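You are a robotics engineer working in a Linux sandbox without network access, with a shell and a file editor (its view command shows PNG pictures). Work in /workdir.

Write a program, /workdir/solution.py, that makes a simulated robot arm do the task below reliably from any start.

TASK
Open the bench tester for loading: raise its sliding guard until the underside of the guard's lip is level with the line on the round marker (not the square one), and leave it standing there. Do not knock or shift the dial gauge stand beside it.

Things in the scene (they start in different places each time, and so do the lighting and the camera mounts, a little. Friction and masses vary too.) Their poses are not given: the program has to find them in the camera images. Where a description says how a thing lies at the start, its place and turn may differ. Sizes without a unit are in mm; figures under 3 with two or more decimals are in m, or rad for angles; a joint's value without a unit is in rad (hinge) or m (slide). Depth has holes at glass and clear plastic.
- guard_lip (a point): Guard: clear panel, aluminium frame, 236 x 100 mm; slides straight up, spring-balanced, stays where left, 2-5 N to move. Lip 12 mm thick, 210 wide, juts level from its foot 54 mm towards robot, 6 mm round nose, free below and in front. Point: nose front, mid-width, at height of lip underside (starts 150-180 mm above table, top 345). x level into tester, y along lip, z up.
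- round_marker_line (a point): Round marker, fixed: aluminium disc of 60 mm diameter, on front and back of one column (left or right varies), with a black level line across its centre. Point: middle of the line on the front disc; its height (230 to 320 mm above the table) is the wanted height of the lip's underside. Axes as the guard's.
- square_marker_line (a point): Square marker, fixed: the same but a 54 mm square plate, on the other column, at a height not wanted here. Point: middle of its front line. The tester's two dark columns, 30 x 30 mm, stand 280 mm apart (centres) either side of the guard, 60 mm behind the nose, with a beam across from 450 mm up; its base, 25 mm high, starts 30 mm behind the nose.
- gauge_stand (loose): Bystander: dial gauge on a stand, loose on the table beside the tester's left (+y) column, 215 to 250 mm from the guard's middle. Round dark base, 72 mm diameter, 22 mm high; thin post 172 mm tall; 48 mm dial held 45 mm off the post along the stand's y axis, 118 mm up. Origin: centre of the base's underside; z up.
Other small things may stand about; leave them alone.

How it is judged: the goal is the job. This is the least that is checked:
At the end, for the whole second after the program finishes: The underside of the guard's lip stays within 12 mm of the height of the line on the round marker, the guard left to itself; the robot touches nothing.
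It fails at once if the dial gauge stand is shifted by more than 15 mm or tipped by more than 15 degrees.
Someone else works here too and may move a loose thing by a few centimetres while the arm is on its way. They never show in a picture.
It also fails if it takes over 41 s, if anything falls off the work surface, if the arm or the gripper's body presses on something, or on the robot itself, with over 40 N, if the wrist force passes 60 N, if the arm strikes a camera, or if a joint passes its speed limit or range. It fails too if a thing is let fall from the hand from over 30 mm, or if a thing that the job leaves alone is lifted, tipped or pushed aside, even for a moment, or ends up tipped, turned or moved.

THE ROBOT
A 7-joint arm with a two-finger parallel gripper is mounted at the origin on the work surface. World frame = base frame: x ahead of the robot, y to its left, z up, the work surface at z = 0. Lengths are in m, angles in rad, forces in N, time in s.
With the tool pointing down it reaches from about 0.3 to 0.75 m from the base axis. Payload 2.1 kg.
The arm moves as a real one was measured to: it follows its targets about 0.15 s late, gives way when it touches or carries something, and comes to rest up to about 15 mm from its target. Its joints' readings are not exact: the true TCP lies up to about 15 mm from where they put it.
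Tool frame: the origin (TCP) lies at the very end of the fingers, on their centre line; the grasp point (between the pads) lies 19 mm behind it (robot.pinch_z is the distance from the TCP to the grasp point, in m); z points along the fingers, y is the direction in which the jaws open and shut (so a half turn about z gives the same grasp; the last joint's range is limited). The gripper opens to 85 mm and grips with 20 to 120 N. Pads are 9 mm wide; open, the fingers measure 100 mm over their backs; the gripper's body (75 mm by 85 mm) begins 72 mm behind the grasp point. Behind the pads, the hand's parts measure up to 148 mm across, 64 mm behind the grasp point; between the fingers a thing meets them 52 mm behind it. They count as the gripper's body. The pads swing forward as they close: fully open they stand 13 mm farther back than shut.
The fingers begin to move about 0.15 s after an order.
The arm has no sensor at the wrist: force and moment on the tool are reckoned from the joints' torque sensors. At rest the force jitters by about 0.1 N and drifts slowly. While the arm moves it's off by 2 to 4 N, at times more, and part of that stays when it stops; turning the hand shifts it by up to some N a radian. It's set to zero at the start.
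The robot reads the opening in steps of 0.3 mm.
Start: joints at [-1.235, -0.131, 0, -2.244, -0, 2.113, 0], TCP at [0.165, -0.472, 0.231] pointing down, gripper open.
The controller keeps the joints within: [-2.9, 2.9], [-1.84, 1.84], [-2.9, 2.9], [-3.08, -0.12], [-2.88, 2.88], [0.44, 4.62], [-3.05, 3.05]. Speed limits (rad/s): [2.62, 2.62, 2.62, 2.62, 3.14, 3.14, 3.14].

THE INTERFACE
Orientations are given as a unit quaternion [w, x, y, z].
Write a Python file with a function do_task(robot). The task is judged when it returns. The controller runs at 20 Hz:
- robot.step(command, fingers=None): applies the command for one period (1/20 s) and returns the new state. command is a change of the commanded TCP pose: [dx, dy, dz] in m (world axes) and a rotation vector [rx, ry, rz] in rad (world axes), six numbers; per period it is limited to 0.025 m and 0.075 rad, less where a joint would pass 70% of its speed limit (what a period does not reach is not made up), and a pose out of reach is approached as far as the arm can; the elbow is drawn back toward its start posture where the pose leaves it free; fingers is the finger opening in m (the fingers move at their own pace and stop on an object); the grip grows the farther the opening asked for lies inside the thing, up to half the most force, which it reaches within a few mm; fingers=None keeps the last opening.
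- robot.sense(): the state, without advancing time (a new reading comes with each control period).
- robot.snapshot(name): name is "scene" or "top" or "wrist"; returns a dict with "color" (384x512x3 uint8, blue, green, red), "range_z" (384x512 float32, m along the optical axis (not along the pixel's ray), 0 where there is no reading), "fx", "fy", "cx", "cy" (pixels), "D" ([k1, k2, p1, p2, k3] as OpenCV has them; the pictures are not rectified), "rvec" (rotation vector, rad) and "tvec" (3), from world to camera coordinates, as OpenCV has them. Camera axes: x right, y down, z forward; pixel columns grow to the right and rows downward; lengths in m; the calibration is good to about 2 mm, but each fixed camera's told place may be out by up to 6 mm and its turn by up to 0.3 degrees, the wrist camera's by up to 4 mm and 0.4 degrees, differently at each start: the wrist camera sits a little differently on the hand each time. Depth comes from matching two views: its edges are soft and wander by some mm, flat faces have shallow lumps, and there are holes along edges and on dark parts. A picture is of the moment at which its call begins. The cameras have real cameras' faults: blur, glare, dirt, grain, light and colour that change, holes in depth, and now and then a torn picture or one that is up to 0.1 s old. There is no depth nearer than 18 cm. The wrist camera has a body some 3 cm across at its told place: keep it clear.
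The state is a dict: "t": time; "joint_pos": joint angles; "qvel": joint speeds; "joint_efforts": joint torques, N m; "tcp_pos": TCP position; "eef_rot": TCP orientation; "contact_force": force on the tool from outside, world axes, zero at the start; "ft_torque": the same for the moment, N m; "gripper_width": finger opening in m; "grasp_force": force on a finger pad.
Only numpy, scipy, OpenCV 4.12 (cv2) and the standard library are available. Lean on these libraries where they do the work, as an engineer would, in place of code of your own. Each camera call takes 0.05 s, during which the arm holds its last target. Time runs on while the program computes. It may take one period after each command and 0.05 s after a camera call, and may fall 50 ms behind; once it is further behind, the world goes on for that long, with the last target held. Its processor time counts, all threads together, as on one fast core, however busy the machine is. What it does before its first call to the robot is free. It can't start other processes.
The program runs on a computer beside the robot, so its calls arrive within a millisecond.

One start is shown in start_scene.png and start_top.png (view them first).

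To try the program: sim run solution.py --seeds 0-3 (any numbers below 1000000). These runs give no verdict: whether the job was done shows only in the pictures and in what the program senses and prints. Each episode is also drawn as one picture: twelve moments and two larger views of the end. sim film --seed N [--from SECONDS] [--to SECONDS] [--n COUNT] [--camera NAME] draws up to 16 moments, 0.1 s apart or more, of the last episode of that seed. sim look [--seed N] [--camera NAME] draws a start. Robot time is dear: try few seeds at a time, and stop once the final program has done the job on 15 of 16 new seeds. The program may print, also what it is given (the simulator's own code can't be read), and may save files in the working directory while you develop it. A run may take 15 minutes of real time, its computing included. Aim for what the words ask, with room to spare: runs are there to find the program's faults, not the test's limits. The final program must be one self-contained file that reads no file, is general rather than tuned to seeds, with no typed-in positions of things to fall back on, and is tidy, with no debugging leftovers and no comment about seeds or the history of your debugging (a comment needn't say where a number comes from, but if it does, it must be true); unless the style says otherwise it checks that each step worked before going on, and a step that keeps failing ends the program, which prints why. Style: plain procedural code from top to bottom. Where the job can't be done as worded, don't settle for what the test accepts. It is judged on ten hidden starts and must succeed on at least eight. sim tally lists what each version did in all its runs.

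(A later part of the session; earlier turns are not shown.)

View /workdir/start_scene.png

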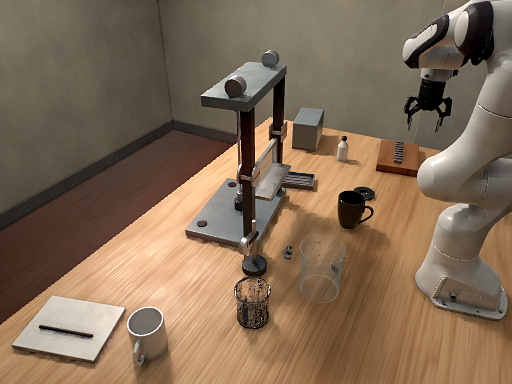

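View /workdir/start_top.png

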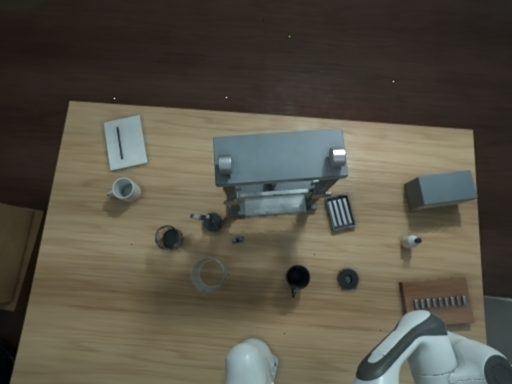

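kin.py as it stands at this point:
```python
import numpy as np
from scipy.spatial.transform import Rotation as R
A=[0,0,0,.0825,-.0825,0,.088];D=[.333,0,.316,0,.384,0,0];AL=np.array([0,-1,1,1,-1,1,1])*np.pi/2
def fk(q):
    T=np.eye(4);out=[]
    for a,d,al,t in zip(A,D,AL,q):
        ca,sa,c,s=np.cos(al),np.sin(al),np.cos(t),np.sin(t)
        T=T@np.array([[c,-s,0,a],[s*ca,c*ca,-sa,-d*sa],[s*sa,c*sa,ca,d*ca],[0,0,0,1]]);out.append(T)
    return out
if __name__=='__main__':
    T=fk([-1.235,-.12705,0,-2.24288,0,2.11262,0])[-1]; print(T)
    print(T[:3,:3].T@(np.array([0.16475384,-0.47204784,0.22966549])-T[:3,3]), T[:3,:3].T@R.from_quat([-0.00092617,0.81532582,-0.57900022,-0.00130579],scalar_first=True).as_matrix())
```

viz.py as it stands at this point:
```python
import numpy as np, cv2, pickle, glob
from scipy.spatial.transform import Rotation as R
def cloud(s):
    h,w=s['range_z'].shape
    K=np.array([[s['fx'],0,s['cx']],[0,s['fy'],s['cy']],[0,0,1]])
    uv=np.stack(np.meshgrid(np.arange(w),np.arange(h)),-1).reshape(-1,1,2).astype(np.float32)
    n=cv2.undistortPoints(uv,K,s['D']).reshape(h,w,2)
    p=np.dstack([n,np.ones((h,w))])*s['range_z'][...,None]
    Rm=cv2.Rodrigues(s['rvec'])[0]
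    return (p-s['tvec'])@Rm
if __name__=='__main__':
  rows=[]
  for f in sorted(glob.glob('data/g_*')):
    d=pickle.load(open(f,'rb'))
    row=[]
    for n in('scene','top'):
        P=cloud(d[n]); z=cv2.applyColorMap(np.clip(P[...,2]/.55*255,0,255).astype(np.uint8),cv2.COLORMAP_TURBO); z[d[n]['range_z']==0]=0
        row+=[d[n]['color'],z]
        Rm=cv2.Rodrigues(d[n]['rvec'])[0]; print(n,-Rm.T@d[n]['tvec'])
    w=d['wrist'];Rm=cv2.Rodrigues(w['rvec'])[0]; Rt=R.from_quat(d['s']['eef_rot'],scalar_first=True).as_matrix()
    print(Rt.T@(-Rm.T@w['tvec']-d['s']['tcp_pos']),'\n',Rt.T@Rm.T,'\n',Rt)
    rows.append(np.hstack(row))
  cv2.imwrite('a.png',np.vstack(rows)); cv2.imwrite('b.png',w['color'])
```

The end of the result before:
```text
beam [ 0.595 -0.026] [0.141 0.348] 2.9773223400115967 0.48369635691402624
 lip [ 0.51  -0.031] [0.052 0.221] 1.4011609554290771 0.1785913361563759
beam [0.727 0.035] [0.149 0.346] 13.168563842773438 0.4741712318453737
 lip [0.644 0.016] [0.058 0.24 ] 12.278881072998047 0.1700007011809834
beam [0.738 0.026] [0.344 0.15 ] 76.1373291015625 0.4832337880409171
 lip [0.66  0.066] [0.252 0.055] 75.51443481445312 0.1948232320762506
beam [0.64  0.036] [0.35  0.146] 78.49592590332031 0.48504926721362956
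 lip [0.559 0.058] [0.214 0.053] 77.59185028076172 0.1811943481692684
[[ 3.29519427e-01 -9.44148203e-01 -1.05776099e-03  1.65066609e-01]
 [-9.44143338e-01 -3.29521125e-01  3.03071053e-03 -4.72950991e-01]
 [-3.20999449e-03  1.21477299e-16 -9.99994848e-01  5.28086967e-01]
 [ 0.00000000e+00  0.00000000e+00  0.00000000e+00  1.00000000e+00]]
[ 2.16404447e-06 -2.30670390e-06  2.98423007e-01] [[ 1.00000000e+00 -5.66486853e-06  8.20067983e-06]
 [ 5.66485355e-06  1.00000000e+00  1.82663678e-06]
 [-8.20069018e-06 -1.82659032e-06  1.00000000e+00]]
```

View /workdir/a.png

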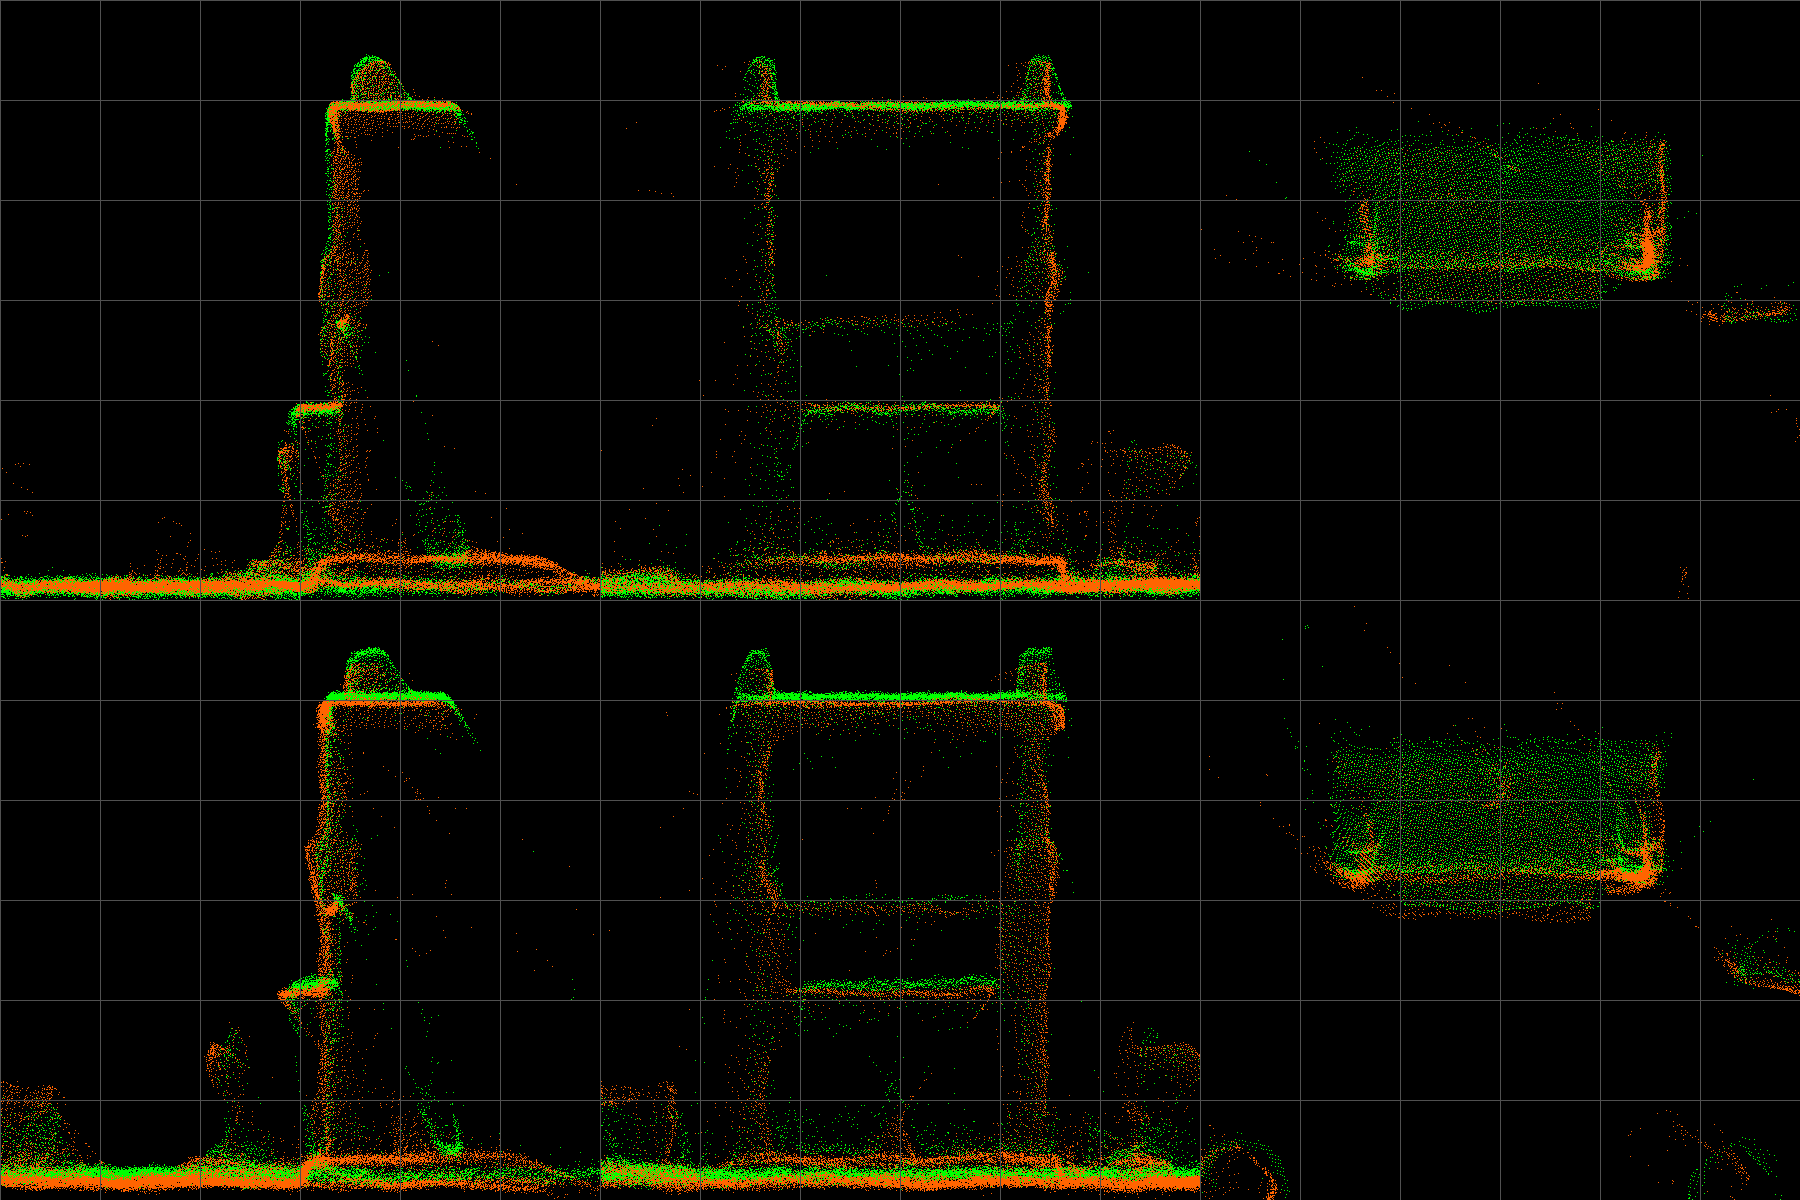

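```bash
cd /workdir; cat > ik.py <<'E'
from kin import *
Q0=np.array([-1.235,-.131,0,-2.244,0,2.113,0]);LO=np.array([-2.9,-1.84,-2.9,-3.08,-2.88,.44,-3.05]);HI=np.array([2.9,1.84,2.9,-.12,2.88,4.62,3.05])
def tcp(q):
    Ts=fk(q);T=Ts[-1];p=T[:3,3]+.2984*T[:3,2]
    J=np.array([np.r_[np.cross(t[:3,2],p-t[:3,3]),t[:3,2]] for t in Ts]).T
    return p,T[:3,:3],J,Ts
def go(q,p1,R1,n=60):
    p0,R0,_,_=tcp(q);rv=R.from_matrix(R1@R0.T).as_rotvec();dmin=9;tr=0
    for i in range(1,n+1):
        p=p0+(p1-p0)*i/n;Rt=R.from_rotvec(rv*i/n).as_matrix()@R0;qq=q.copy()
        for k in range(3):
            pc,Rc,J,Ts=tcp(q);e=np.r_[p-pc,R.from_matrix(Rt@Rc.T).as_rotvec()]
            Ji=J.T@np.linalg.inv(J@J.T+1e-4*np.eye(6));q=np.clip(q+Ji@e+(np.eye(7)-Ji@J)@(Q0-q)*.02,LO,HI)
        dmin=min(dmin,np.linalg.norm(Ts[4][:3,3]-[0,0,.333]));tr=max(tr,abs(q-qq).max()*n)
    return q,dmin,np.linalg.norm(e),tr,Ts[4][:3,3],Ts[3][:3,3]
def ori(yaw,p,b):
    return (R.from_euler('ZYX',[yaw,np.radians(p)-np.pi/2,0])*R.from_euler('x',np.pi)*R.from_euler('x',np.radians(b))).as_matrix()
def head(yaw,p): return ori(yaw,p,0)
if __name__=='__main__':
  np.set_printoptions(precision=2,suppress=True,linewidth=200)
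  print(ori(0,45,25))
  for nx,ny,yaw in((.47,0,0),(.47,.07,-.25),(.47,-.07,.25),(.66,.07,-.25),(.66,-.07,.25)):
    print(nx,ny,yaw);Z=R.from_euler('z',yaw).as_matrix();o=np.array([nx,ny,0]);q=Q0
    for nm,p,Rm in(('via',np.array([.36,-.3,.36]),head(-.1,60)),('look',o+Z@[-.11,-.11,.33],head(yaw+.55,35)),('pre',o+Z@[-.03,-.06,.12],ori(yaw,45,25)),('in',o+Z@[.02,-.05,.12],ori(yaw,45,25)),('up',o+Z@[.02,-.05,.3],ori(yaw,45,25)),('out',o+Z@[-.03,-.06,.29],ori(yaw,45,25))):
        q,*r=go(q,p,Rm);print('  ',nm,q,*[np.round(x,3) for x in r])
E
python3 ik.py
```

```text
[[ 0.71  0.3   0.64]
 [ 0.   -0.91  0.42]
 [ 0.71 -0.3  -0.64]]
0.47 0 0
   via [-0.72 -0.63 -0.13 -2.52  0.35  2.27 -0.91] 0.375 0.0 0.975 [ 0.17 -0.21  0.59] [-0.1   0.07  0.64]
   look [-0.31 -1.01 -0.51 -2.9   0.6   2.24 -1.55] 0.256 0.0 0.722 [ 0.1  -0.16  0.5 ] [-0.23  0.03  0.56]
   pre [-0.42 -0.19 -0.   -2.83  1.64  2.43 -2.06] 0.231 0.0 1.96 [ 0.26 -0.12  0.36] [ 0.02 -0.01  0.66]
   in [-0.78 -0.09  0.45 -2.7   1.72  2.45 -2.04] 0.282 0.0 1.437 [ 0.3  -0.1   0.36] [ 0.06 -0.01  0.65]
   up [-0.62 -0.54  0.22 -2.68  1.24  2.28 -1.39] 0.313 0.0 0.74 [ 0.26 -0.1   0.51] [-0.07  0.07  0.65]
   out [-0.51 -0.67  0.03 -2.81  1.12  2.28 -1.38] 0.287 0.0 0.323 [ 0.21 -0.11  0.49] [-0.11  0.07  0.63]
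0.47 0.07 -0.25
   via [-0.72 -0.63 -0.13 -2.52  0.35  2.27 -0.91] 0.375 0.0 0.975 [ 0.17 -0.21  0.59] [-0.1   0.07  0.64]
   look [-0.43 -1.84 -0.02 -3.08  0.68  2.14 -0.89] 0.198 0.251 2.542 [ 0.01 -0.01  0.53] [-0.3   0.13  0.33]
   pre [ 0.27 -1.84  0.42 -3.08  0.83  2.41 -0.19] 0.198 0.671 1.788 [-0.01  0.08  0.52] [-0.32 -0.05  0.32]
   in [ 0.58 -1.84  0.64 -3.08  0.91  2.34 -0.06] 0.198 0.837 12.457 [-0.04  0.11  0.49] [-0.31 -0.11  0.31]
   up [-0.04 -0.71  0.11 -2.88  1.23  2.85 -0.95] 0.198 0.0 2.129 [0.22 0.02 0.48] [-0.14  0.01  0.63]
   out [-0.13 -0.95  0.2  -3.04  1.19  2.74 -0.86] 0.21 0.0 0.313 [0.17 0.02 0.46] [-0.21  0.04  0.58]
0.47 -0.07 0.25
   via [-0.72 -0.63 -0.13 -2.52  0.35  2.27 -0.91] 0.375 0.0 0.975 [ 0.17 -0.21  0.59] [-0.1   0.07  0.64]
   look [-0.58 -0.33 -0.4  -2.4   0.83  1.77 -2.07] 0.37 0.0 1.187 [ 0.18 -0.31  0.54] [-0.04 -0.01  0.66]
   pre [-0.89  0.05  0.21 -2.53  1.18  2.18 -2.04] 0.37 0.0 0.804 [ 0.29 -0.23  0.36] [ 0.07 -0.07  0.64]
   in [-0.96  0.11  0.39 -2.46  1.23  2.26 -1.99] 0.374 0.0 0.425 [ 0.33 -0.21  0.36] [ 0.09 -0.07  0.64]
   up [-0.81 -0.25  0.18 -2.39  1.04  1.98 -1.59] 0.392 0.0 0.486 [ 0.3  -0.21  0.52] [0.01 0.01 0.66]
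   out [-0.77 -0.3   0.04 -2.46  0.98  1.94 -1.65] 0.394 0.0 0.25 [ 0.26 -0.23  0.51] [-0.01  0.01  0.66]
0.66 0.07 -0.25
   via [-0.72 -0.63 -0.13 -2.52  0.35  2.27 -0.91] 0.375 0.0 0.975 [ 0.17 -0.21  0.59] [-0.1   0.07  0.64]
   look [ 0.47 -0.65 -0.44 -2.8   0.87  3.14 -1.19] 0.285 0.0 3.151 [ 0.25 -0.01  0.47] [-0.1  -0.09  0.63]
   pre [ 1.91 -0.72 -1.93 -2.6   0.26  3.68 -0.6 ] 0.277 0.0 2.619 [0.35 0.   0.27] [ 0.15 -0.19  0.55]
   in [ 2.03 -0.77 -1.98 -2.43  0.38  3.61 -0.71] 0.352 0.0 0.522 [0.4  0.01 0.28] [ 0.17 -0.18  0.54]
   up [ 1.39 -0.36 -1.37 -2.43  0.14  3.17 -0.2 ] 0.394 0.0 0.998 [ 0.39 -0.03  0.44] [ 0.06 -0.11  0.64]
   out [ 1.08 -0.41 -1.07 -2.6   0.19  3.22 -0.24] 0.353 0.0 0.396 [ 0.34 -0.02  0.43] [ 0.02 -0.11  0.64]
0.66 -0.07 0.25
   via [-0.72 -0.63 -0.13 -2.52  0.35  2.27 -0.91] 0.375 0.0 0.975 [ 0.17 -0.21  0.59] [-0.1   0.07  0.64]
   look [-0.81  0.06  0.11 -2.01  1.04  1.91 -1.96] 0.376 0.0 1.286 [ 0.36 -0.31  0.53] [ 0.08 -0.07  0.64]
   pre [-1.03  0.49  0.62 -2.04  0.97  2.44 -1.7 ] 0.503 0.0 0.866 [ 0.46 -0.23  0.35] [ 0.15 -0.15  0.58]
   in [-1.26  0.78  0.99 -1.97  0.48  2.66 -1.35] 0.511 0.0 0.638 [ 0.48 -0.22  0.32] [ 0.14 -0.22  0.53]
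   up [-1.43  0.48  1.18 -1.89  0.53  2.37 -1.15] 0.525 0.0 0.57 [ 0.47 -0.23  0.49] [ 0.1  -0.16  0.6 ]
   out [-1.09  0.19  0.64 -1.98  0.93  2.16 -1.44] 0.526 0.0 0.702 [ 0.44 -0.24  0.5 ] [ 0.1  -0.09  0.63]
```

```bash
cd /workdir; cat > ik2.py <<'E'
from ik import *
import ik,itertools
np.set_printoptions(precision=2,suppress=True,linewidth=200)
for B,PT,H in((25,45,.5),(30,45,.55),(30,50,.5)):
  print('=====',B,PT,H)
  for nx,ny,yaw in itertools.product((.47,.56,.66),(-.07,.07),(-.26,.26)):
    Z=R.from_euler('z',yaw).as_matrix();o=np.array([nx,ny,0]);q=Q0
    h=max(yaw+.3,np.arctan2(ny,nx)+H)
    lk=o+Z@[.04,0,0]-.19*np.array([np.cos(h),np.sin(h),0])+[0,0,.30]
    rows=[]
    L=('look',lk,head(h,35));O=ori(yaw,PT,B)
    for nm,p,Rm in(L,('pre0',o+Z@[-.04,-.07,.2],O),('pre',o+Z@[-.03,-.06,.12],O),('in',o+Z@[.02,-.05,.12],O),('up',o+Z@[.02,-.05,.3],O),('out',o+Z@[-.03,-.06,.29],O),L):
        q,*r=go(q,p,Rm,30);rows.append((min((q-LO).min(),(HI-q).min()),r[0],r[1],r[3][2],*q))
    rows=np.array(rows);print(nx,ny,yaw,'rel h %.0f margin %.2f dmin %.2f err %.3f zmin %.2f'%(np.degrees(h-yaw),rows[:,0].min(),rows[:,1].min(),rows[:,2].max(),rows[:,3].min()),rows[0,4:],rows[2,4:],rows[-1,4:])
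E
python3 ik2.py
```

```text
===== 25 45 0.5
0.47 -0.07 -0.26 rel h 35 margin 0.02 dmin 0.20 err 0.000 zmin 0.28 [-0.45 -1.14 -0.55 -3.05  0.52  2.35 -1.47] [ 0.74 -0.83 -1.57 -3.05  0.01  3.37 -0.9 ] [-0.31 -1.25 -0.75 -3.06  0.21  2.41 -1.26]
0.47 -0.07 0.26 rel h 17 margin 0.26 dmin 0.28 err 0.000 zmin 0.36 [-0.41 -0.8  -0.57 -2.82  0.67  2.16 -1.8 ] [-0.88  0.06  0.19 -2.52  1.18  2.17 -2.04] [-0.75 -0.69 -0.27 -2.79  0.89  1.99 -1.96]
0.47 0.07 -0.26 rel h 52 margin 0.03 dmin 0.20 err 0.000 zmin 0.35 [-0.26 -1.06 -0.48 -3.01  0.64  2.27 -1.59] [-0.87 -0.61  1.04 -3.02  2.32  2.42 -1.79] [-0.34 -1.02 -0.4  -3.    0.74  2.22 -1.66]
0.47 0.07 0.26 rel h 22 margin 0.02 dmin 0.21 err 0.000 zmin 0.36 [-0.23 -1.13 -0.45 -3.06  0.64  2.31 -1.53] [-0.56 -0.12  0.24 -2.74  1.51  2.33 -2.05] [-0.49 -1.04 -0.2  -3.02  0.91  2.13 -1.72]
0.56 -0.07 -0.26 rel h 36 margin 0.22 dmin 0.27 err 0.000 zmin 0.36 [-0.17 -0.78 -0.49 -2.86  0.87  2.56 -1.65] [-0.76 -0.02  0.39 -2.62  1.91  2.59 -2.05] [-0.65 -0.67 -0.06 -2.82  1.18  2.29 -1.85]
0.56 -0.07 0.26 rel h 17 margin 0.42 dmin 0.31 err 0.000 zmin 0.35 [-0.35 -0.51 -0.4  -2.66  0.98  2.23 -1.91] [-0.96  0.24  0.41 -2.3   1.16  2.28 -1.92] [-0.8  -0.46  0.   -2.64  1.14  2.06 -2.  ]
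0.56 0.07 -0.26 rel h 51 margin 0.25 dmin 0.26 err 0.000 zmin 0.34 [-0.06 -0.72 -0.39 -2.83  0.96  2.46 -1.74] [-1.26 -0.29  1.3  -2.71  2.33  2.58 -1.97] [-0.57 -0.65  0.05 -2.8   1.22  2.19 -1.9 ]
0.56 0.07 0.26 rel h 21 margin 0.21 dmin 0.25 err 0.000 zmin 0.36 [ 0.   -0.76 -0.39 -2.87  0.96  2.53 -1.69] [-0.69  0.1   0.44 -2.48  1.48  2.43 -1.97] [-0.54 -0.69  0.09 -2.83  1.26  2.21 -1.87]
0.66 -0.07 -0.26 rel h 37 margin 0.51 dmin 0.32 err 0.000 zmin 0.36 [-0.28 -0.37 -0.23 -2.57  1.26  2.48 -1.87] [-0.66  0.22  0.39 -2.31  1.88  2.73 -1.99] [-0.74 -0.36  0.19 -2.56  1.37  2.34 -1.91]
0.66 -0.07 0.26 rel h 17 margin 0.65 dmin 0.35 err 0.000 zmin 0.33 [-0.47 -0.22 -0.13 -2.43  1.2   2.24 -1.95] [-1.05  0.51  0.65 -2.03  0.94  2.44 -1.69] [-0.92 -0.23  0.29 -2.42  1.27  2.15 -1.98]
0.66 0.07 -0.26 rel h 50 margin 0.51 dmin 0.31 err 0.000 zmin 0.36 [-0.18 -0.35 -0.15 -2.57  1.28  2.43 -1.88] [-0.32  0.19  0.33 -2.33  2.36  2.86 -2.23] [-0.65 -0.36  0.28 -2.56  1.38  2.29 -1.92]
0.66 0.07 0.26 rel h 20 margin 0.49 dmin 0.30 err 0.000 zmin 0.34 [-0.11 -0.38 -0.16 -2.59  1.3   2.48 -1.87] [-0.8   0.38  0.64 -2.19  1.28  2.59 -1.79] [-0.66 -0.39  0.34 -2.58  1.42  2.3  -1.91]
===== 30 45 0.55
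0.47 -0.07 -0.26 rel h 38 margin 0.10 dmin 0.22 err 0.000 zmin 0.36 [-0.44 -1.04 -0.57 -2.98  0.56  2.31 -1.57] [-0.58 -0.19 -0.01 -2.84  1.69  2.4  -2.05] [-0.62 -0.95 -0.39 -2.96  0.77  2.19 -1.72]
0.47 -0.07 0.26 rel h 17 margin 0.26 dmin 0.28 err 0.000 zmin 0.35 [-0.41 -0.8  -0.57 -2.82  0.67  2.16 -1.8 ] [-0.94  0.13  0.23 -2.45  1.09  2.09 -2.01] [-0.79 -0.68 -0.24 -2.79  0.91  1.97 -1.97]
0.47 0.07 -0.26 rel h 55 margin 0.02 dmin 0.20 err 0.000 zmin 0.35 [-0.26 -0.95 -0.49 -2.94  0.68  2.22 -1.69] [-0.8  -0.47  0.79 -3.01  2.22  2.39 -1.93] [-0.41 -0.89 -0.34 -2.93  0.82  2.13 -1.79]
0.47 0.07 0.26 rel h 25 margin 0.09 dmin 0.23 err 0.000 zmin 0.36 [-0.23 -1.02 -0.46 -2.99  0.68  2.26 -1.63] [-0.64 -0.06  0.26 -2.69  1.41  2.24 -2.03] [-0.53 -0.92 -0.18 -2.96  0.93  2.07 -1.82]
0.56 -0.07 -0.26 rel h 39 margin 0.29 dmin 0.28 err 0.000 zmin 0.36 [-0.23 -0.69 -0.47 -2.79  0.92  2.45 -1.75] [-0.78  0.01  0.34 -2.6   1.79  2.48 -2.01] [-0.69 -0.6  -0.06 -2.76  1.16  2.21 -1.9 ]
0.56 -0.07 0.26 rel h 17 margin 0.42 dmin 0.31 err 0.000 zmin 0.35 [-0.35 -0.51 -0.4  -2.66  0.98  2.23 -1.91] [-1.02  0.31  0.44 -2.23  1.06  2.2  -1.87] [-0.83 -0.46  0.03 -2.64  1.14  2.05 -2.01]
0.56 0.07 -0.26 rel h 54 margin 0.31 dmin 0.28 err 0.000 zmin 0.36 [-0.13 -0.63 -0.37 -2.77  0.99  2.35 -1.82] [-0.87 -0.1   0.81 -2.69  2.24  2.6  -2.1 ] [-0.6  -0.58  0.04 -2.74  1.19  2.13 -1.94]
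0.56 0.07 0.26 rel h 24 margin 0.28 dmin 0.27 err 0.000 zmin 0.35 [-0.07 -0.68 -0.37 -2.8   1.    2.42 -1.78] [-0.75  0.16  0.45 -2.44  1.38  2.34 -1.93] [-0.59 -0.62  0.09 -2.77  1.23  2.15 -1.92]
0.66 -0.07 -0.26 rel h 40 margin 0.56 dmin 0.33 err 0.000 zmin 0.35 [-0.36 -0.31 -0.19 -2.52  1.24  2.38 -1.9 ] [-0.73  0.24  0.41 -2.31  1.76  2.63 -1.93] [-0.78 -0.31  0.19 -2.51  1.33  2.28 -1.94]
0.66 -0.07 0.26 rel h 17 margin 0.65 dmin 0.35 err 0.000 zmin 0.33 [-0.47 -0.22 -0.13 -2.43  1.2   2.24 -1.95] [-1.09  0.58  0.66 -1.96  0.84  2.34 -1.64] [-0.95 -0.23  0.32 -2.42  1.28  2.15 -1.98]
0.66 0.07 -0.26 rel h 52 margin 0.57 dmin 0.32 err 0.000 zmin 0.36 [-0.26 -0.3  -0.12 -2.51  1.25  2.34 -1.91] [-0.45  0.19  0.42 -2.36  2.2   2.76 -2.12] [-0.68 -0.31  0.27 -2.5   1.34  2.23 -1.95]
0.66 0.07 0.26 rel h 23 margin 0.54 dmin 0.31 err 0.000 zmin 0.33 [-0.2  -0.33 -0.12 -2.54  1.27  2.39 -1.9 ] [-0.86  0.44  0.67 -2.14  1.16  2.5  -1.74] [-0.72 -0.34  0.35 -2.53  1.38  2.24 -1.94]
===== 30 50 0.5
0.47 -0.07 -0.26 rel h 35 margin 0.03 dmin 0.21 err 0.000 zmin 0.37 [-0.45 -1.14 -0.55 -3.05  0.52  2.35 -1.47] [-0.5  -0.2  -0.06 -2.82  1.57  2.46 -1.88] [-0.6  -1.06 -0.39 -3.02  0.73  2.25 -1.62]
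0.47 -0.07 0.26 rel h 17 margin 0.26 dmin 0.28 err 0.000 zmin 0.36 [-0.41 -0.8  -0.57 -2.82  0.67  2.16 -1.8 ] [-0.92  0.11  0.24 -2.43  1.02  2.12 -1.89] [-0.77 -0.69 -0.25 -2.79  0.9   1.98 -1.97]
0.47 0.07 -0.26 rel h 52 margin 0.03 dmin 0.20 err 0.000 zmin 0.36 [-0.26 -1.06 -0.48 -3.01  0.64  2.27 -1.59] [-0.69 -0.42  0.67 -2.96  2.07  2.48 -1.8 ] [-0.36 -1.02 -0.38 -3.    0.75  2.21 -1.67]
0.47 0.07 0.26 rel h 22 margin 0.02 dmin 0.21 err 0.000 zmin 0.37 [-0.23 -1.13 -0.45 -3.06  0.64  2.31 -1.53] [-0.6  -0.07  0.25 -2.67  1.32  2.27 -1.88] [-0.5  -1.03 -0.18 -3.02  0.92  2.12 -1.73]
0.56 -0.07 -0.26 rel h 36 margin 0.22 dmin 0.27 err 0.000 zmin 0.36 [-0.17 -0.78 -0.49 -2.86  0.87  2.56 -1.65] [-0.74  0.01  0.32 -2.58  1.65  2.52 -1.83] [-0.64 -0.67 -0.07 -2.82  1.17  2.29 -1.85]
0.56 -0.07 0.26 rel h 17 margin 0.42 dmin 0.31 err 0.000 zmin 0.35 [-0.35 -0.51 -0.4  -2.66  0.98  2.23 -1.91] [-1.01  0.3   0.45 -2.21  0.96  2.22 -1.74] [-0.82 -0.46  0.02 -2.64  1.14  2.05 -2.  ]
0.56 0.07 -0.26 rel h 51 margin 0.25 dmin 0.26 err 0.000 zmin 0.37 [-0.06 -0.72 -0.39 -2.83  0.96  2.46 -1.74] [-0.74 -0.09  0.7  -2.66  2.08  2.66 -1.91] [-0.52 -0.65  0.01 -2.8   1.2   2.22 -1.88]
0.56 0.07 0.26 rel h 21 margin 0.21 dmin 0.25 err 0.000 zmin 0.36 [ 0.   -0.76 -0.39 -2.87  0.96  2.53 -1.69] [-0.74  0.15  0.46 -2.41  1.26  2.36 -1.77] [-0.55 -0.69  0.09 -2.83  1.26  2.21 -1.87]
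0.66 -0.07 -0.26 rel h 37 margin 0.51 dmin 0.32 err 0.000 zmin 0.35 [-0.28 -0.37 -0.23 -2.57  1.26  2.48 -1.87] [-0.77  0.25  0.46 -2.29  1.58  2.66 -1.72] [-0.74 -0.36  0.19 -2.56  1.37  2.34 -1.91]
0.66 -0.07 0.26 rel h 17 margin 0.65 dmin 0.35 err 0.000 zmin 0.34 [-0.47 -0.22 -0.13 -2.43  1.2   2.24 -1.95] [-1.07  0.58  0.66 -1.93  0.72  2.33 -1.49] [-0.94 -0.23  0.31 -2.42  1.28  2.15 -1.98]
0.66 0.07 -0.26 rel h 50 margin 0.51 dmin 0.31 err 0.000 zmin 0.36 [-0.18 -0.35 -0.15 -2.57  1.28  2.43 -1.88] [-0.49  0.2   0.48 -2.34  1.99  2.82 -1.88] [-0.63 -0.36  0.26 -2.56  1.38  2.29 -1.92]
0.66 0.07 0.26 rel h 20 margin 0.49 dmin 0.30 err 0.000 zmin 0.34 [-0.11 -0.38 -0.16 -2.59  1.3   2.48 -1.87] [-0.88  0.45  0.7  -2.12  1.    2.52 -1.55] [-0.69 -0.4   0.36 -2.58  1.43  2.3  -1.91]
```

```bash
cd /workdir; cat > probe.py <<'E'
import numpy as np, cv2, pickle, time
from scipy.spatial.transform import Rotation as R
def cloud(s):
    h,w=s['range_z'].shape
    K=np.array([[s['fx'],0,s['cx']],[0,s['fy'],s['cy']],[0,0,1]])
    v,u=np.nonzero(s['range_z']>0)
    n=cv2.undistortPoints(np.c_[u,v].astype(np.float32)[:,None],K,s['D'])[:,0]
    P=np.full((h,w,3),np.nan)
    P[v,u]=(np.c_[n,np.ones(len(n))]*s['range_z'][v,u,None]-s['tvec'])@cv2.Rodrigues(s['rvec'])[0]
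    return P
def ori(yaw,p,b=0): return R.from_euler('ZYX',[yaw,np.radians(p-90),np.radians(180+b)])
LOG=[]
def pose(s): return s['tcp_pos'],R.from_quat(s['eef_rot'],scalar_first=True)
def move(robot,p1,R1,v=.25,settle=12):
    p0,R0=pose(robot.sense());dp=p1-p0;rv=(R1*R0.inv()).as_rotvec()
    n=int(max(np.linalg.norm(dp)/v,np.linalg.norm(rv)/.8,.3)*1.57*20)
    u=(1-np.cos(np.linspace(0,np.pi,n+1)))/2
    for i in range(1,n+1+settle):
        d=np.r_[dp,rv]*(u[i]-u[i-1]) if i<=n else np.zeros(6)
        k=u[min(max(i-4,0),n)]
        p,Rc=pose(robot.sense())
        e=np.r_[p0+dp*k-p,(R.from_rotvec(rv*k)*R0*Rc.inv()).as_rotvec()]
        s=robot.step(d+.1*e,0.)
        LOG.append(np.r_[s['t'],e,s['tcp_pos'],s['contact_force'],s['joint_pos']])
    print('t %.1f'%s['t'],np.round(e*1000,1),np.round(s['joint_pos'],2),np.round(s['contact_force'],1))
def do_task(robot):
    D={}
    def snap(n): D[n]={c:robot.snapshot(c) for c in('wrist','scene','top')};D[n]['s']=robot.sense()
    snap('start');P=cloud(D['start']['top'])
    m=(P[...,2]>.44)&(P[...,2]<.5)&(P[...,0]>.35)&(abs(P[...,1])<.4)
    n,l,st,_=cv2.connectedComponentsWithStats(m.astype(np.uint8)); k=1+st[1:,4].argmax()
    r=cv2.minAreaRect(P[l==k][:,:2].astype(np.float32));yaw=np.radians((r[2]+45)%90-45);Z=R.from_euler('z',yaw)
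    o=np.r_[r[0],0]+Z.apply([-.108,0,0]);Q=(P-o)@Z.as_matrix()
    m=(abs(Q[...,0]-.025)<.015)&(abs(Q[...,1])<.08)&(abs(Q[...,2]-.18)<.04);lz=np.median(Q[m][:,2])-.012
    print(o,yaw,lz);D['o']=o;D['yaw']=yaw
    h=max(yaw+.3,np.arctan2(o[1],o[0])+.55)
    lk=o+Z.apply([.04,0,0])-.19*np.array([np.cos(h),np.sin(h),0])+[0,0,.30]
    move(robot,lk,ori(h,35));snap('look')
    O=ori(yaw,45,30)
    move(robot,o+Z.apply([-.04,-.06,lz-.035]),O);snap('pre')
    move(robot,o+Z.apply([.018,-.05,lz-.035]),O,.08);snap('in')
    move(robot,o+Z.apply([.018,-.05,.25]),O,.06);snap('up')
    move(robot,o+Z.apply([-.04,-.06,.23]),O,.08);snap('out')
    move(robot,lk,ori(h,35));snap('look2')
    move(robot,lk+[0,0,.04],ori(h,25));snap('look3')
    D['log']=np.array(LOG)
    pickle.dump(D,open('data/p_%d.pkl'%(o[0]*1000),'wb'))
E
sim run probe.py --seeds 0; sim run probe.py --seeds 2; ls pics data
```

```text
seed 0: ran (18.45 s, 0.05 s of it while the program computed)
  peaks (forces smoothed over 0.04 s; joint_speed as a share of its limit): {'wrist_N': 9.59, 'joint_speed': 0.4}
  printed:
    [0.63227338 0.05163936 0.        ] -0.22536800987713798 0.18402070978315624
    t 4.7 [-1.8  0.8  0.7  3.   3.9 -5.1] [-0.07 -0.4  -0.34 -2.59  1.16  2.4  -1.89] [-5.  -4.3 -4.7]
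    t 6.6 [-7.5  3.5  4.9  4.7 -6.  14.3] [ 0.05  0.05 -0.13 -2.47  2.03  2.68 -1.95] [-4.5 -1.1 -3.4]
    t 8.3 [  2.6  -0.5   8.3   3.6 -13.3  -3.1] [ 0.02  0.17 -0.09 -2.32  1.95  2.68 -1.86] [-10.6   0.1  -4.5]
    t 11.9 [ 1.  -1.3 -0.2 -1.8 -1.  -2.5] [-0.01 -0.05 -0.04 -2.36  1.58  2.74 -1.45] [-7.5  0.3 -8.4]
    t 13.9 [ 2.2  0.2 -2.2  2.7  2.4  2.3] [-0.03 -0.18 -0.03 -2.54  1.7   2.74 -1.59] [-4.8 -1.5 -2.3]
    t 15.8 [  5.4  -4.9  -1.3   7.    6.1 -23.3] [-0.2  -0.41 -0.22 -2.6   1.18  2.35 -1.91] [-3.8 -4.5 -3.6]
    t 16.9 [-2.5  0.3 -1.5 -0.2  0.1 -0.8] [-0.19 -0.43 -0.3  -2.6   1.33  2.26 -2.01] [-4.2 -3.8 -5.9]
seed 0 drawn, picture: /workdir/pics/film_5_0.png
1 run
seed 2: ran (18.9 s, 0.05 s of it while the program computed)
  peaks (forces smoothed over 0.04 s; joint_speed as a share of its limit): {'wrist_N': 10.09, 'joint_speed': 0.58}
  printed:
    [0.5312764  0.05318598 0.        ] -0.2043592641438844 0.1696677404345233
    t 4.8 [-1.4  1.7  0.7  3.8  6.1 -2.1] [-0.19 -0.74 -0.4  -2.84  0.91  2.34 -1.79] [-1.1  0.7  2.1]
    t 6.7 [ -8.9   5.7   8.5   6.9 -22.   18.3] [ 0.06 -0.15 -0.19 -2.75  2.05  2.65 -2.07] [-1.2  0.5 -0.4]
    t 8.4 [  3.1   0.6   9.5   5.  -17.9   4.3] [-0.03 -0.02 -0.09 -2.61  2.04  2.63 -2.03] [-7.2  1.3 -1.5]
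    t 12.4 [ 0.7  0.1 -0.4 -0.5 -0.1 -1. ] [-0.08 -0.34 -0.01 -2.66  1.57  2.7  -1.48] [-2.9  1.6 -3.2]
    t 14.3 [ 2.7  1.  -2.5  6.1  3.7  6.5] [-0.08 -0.52 -0.02 -2.85  1.61  2.71 -1.54] [ 1.3  0.6 -0.6]
    t 16.2 [  4.9  -3.9  -1.3   8.5  10.5 -18.1] [-0.29 -0.74 -0.31 -2.84  0.95  2.27 -1.83] [-1.7  1.9  1. ]
    t 17.4 [-2.   0.3 -1.5 -2.5 -1.4 -4.9] [-0.27 -0.76 -0.41 -2.82  1.06  2.2  -1.91] [-2.2 -0.1 -0.9]
seed 2 drawn, picture: /workdir/pics/film_6_2.png
1 run
data:
g_1799214375564.pkl
g_1799214375746.pkl
g_1799214375750.pkl
g_1799214376001.pkl
p_531.pkl
p_632.pkl

pics:
film_5_0.png
film_6_2.png
```

View /workdir/pics/film_6_2.png

```bash
cd /workdir; cat > v2.py <<'E'
from viz import *
import sys
rows=[]
for f in sorted(glob.glob('data/p_*')):
    D=pickle.load(open(f,'rb'))
    rows.append(np.hstack([D[k]['wrist']['color'] for k in('look','look2','look3')]+[cv2.applyColorMap(np.clip(D['look']['wrist']['range_z']*400,0,255).astype(np.uint8),cv2.COLORMAP_TURBO)]))
    rows.append(np.hstack([D[k]['wrist']['color'] for k in('pre','in','up','out')]))
cv2.imwrite('a.png',np.vstack(rows))
E
python3 v2.py
```

View /workdir/a.png

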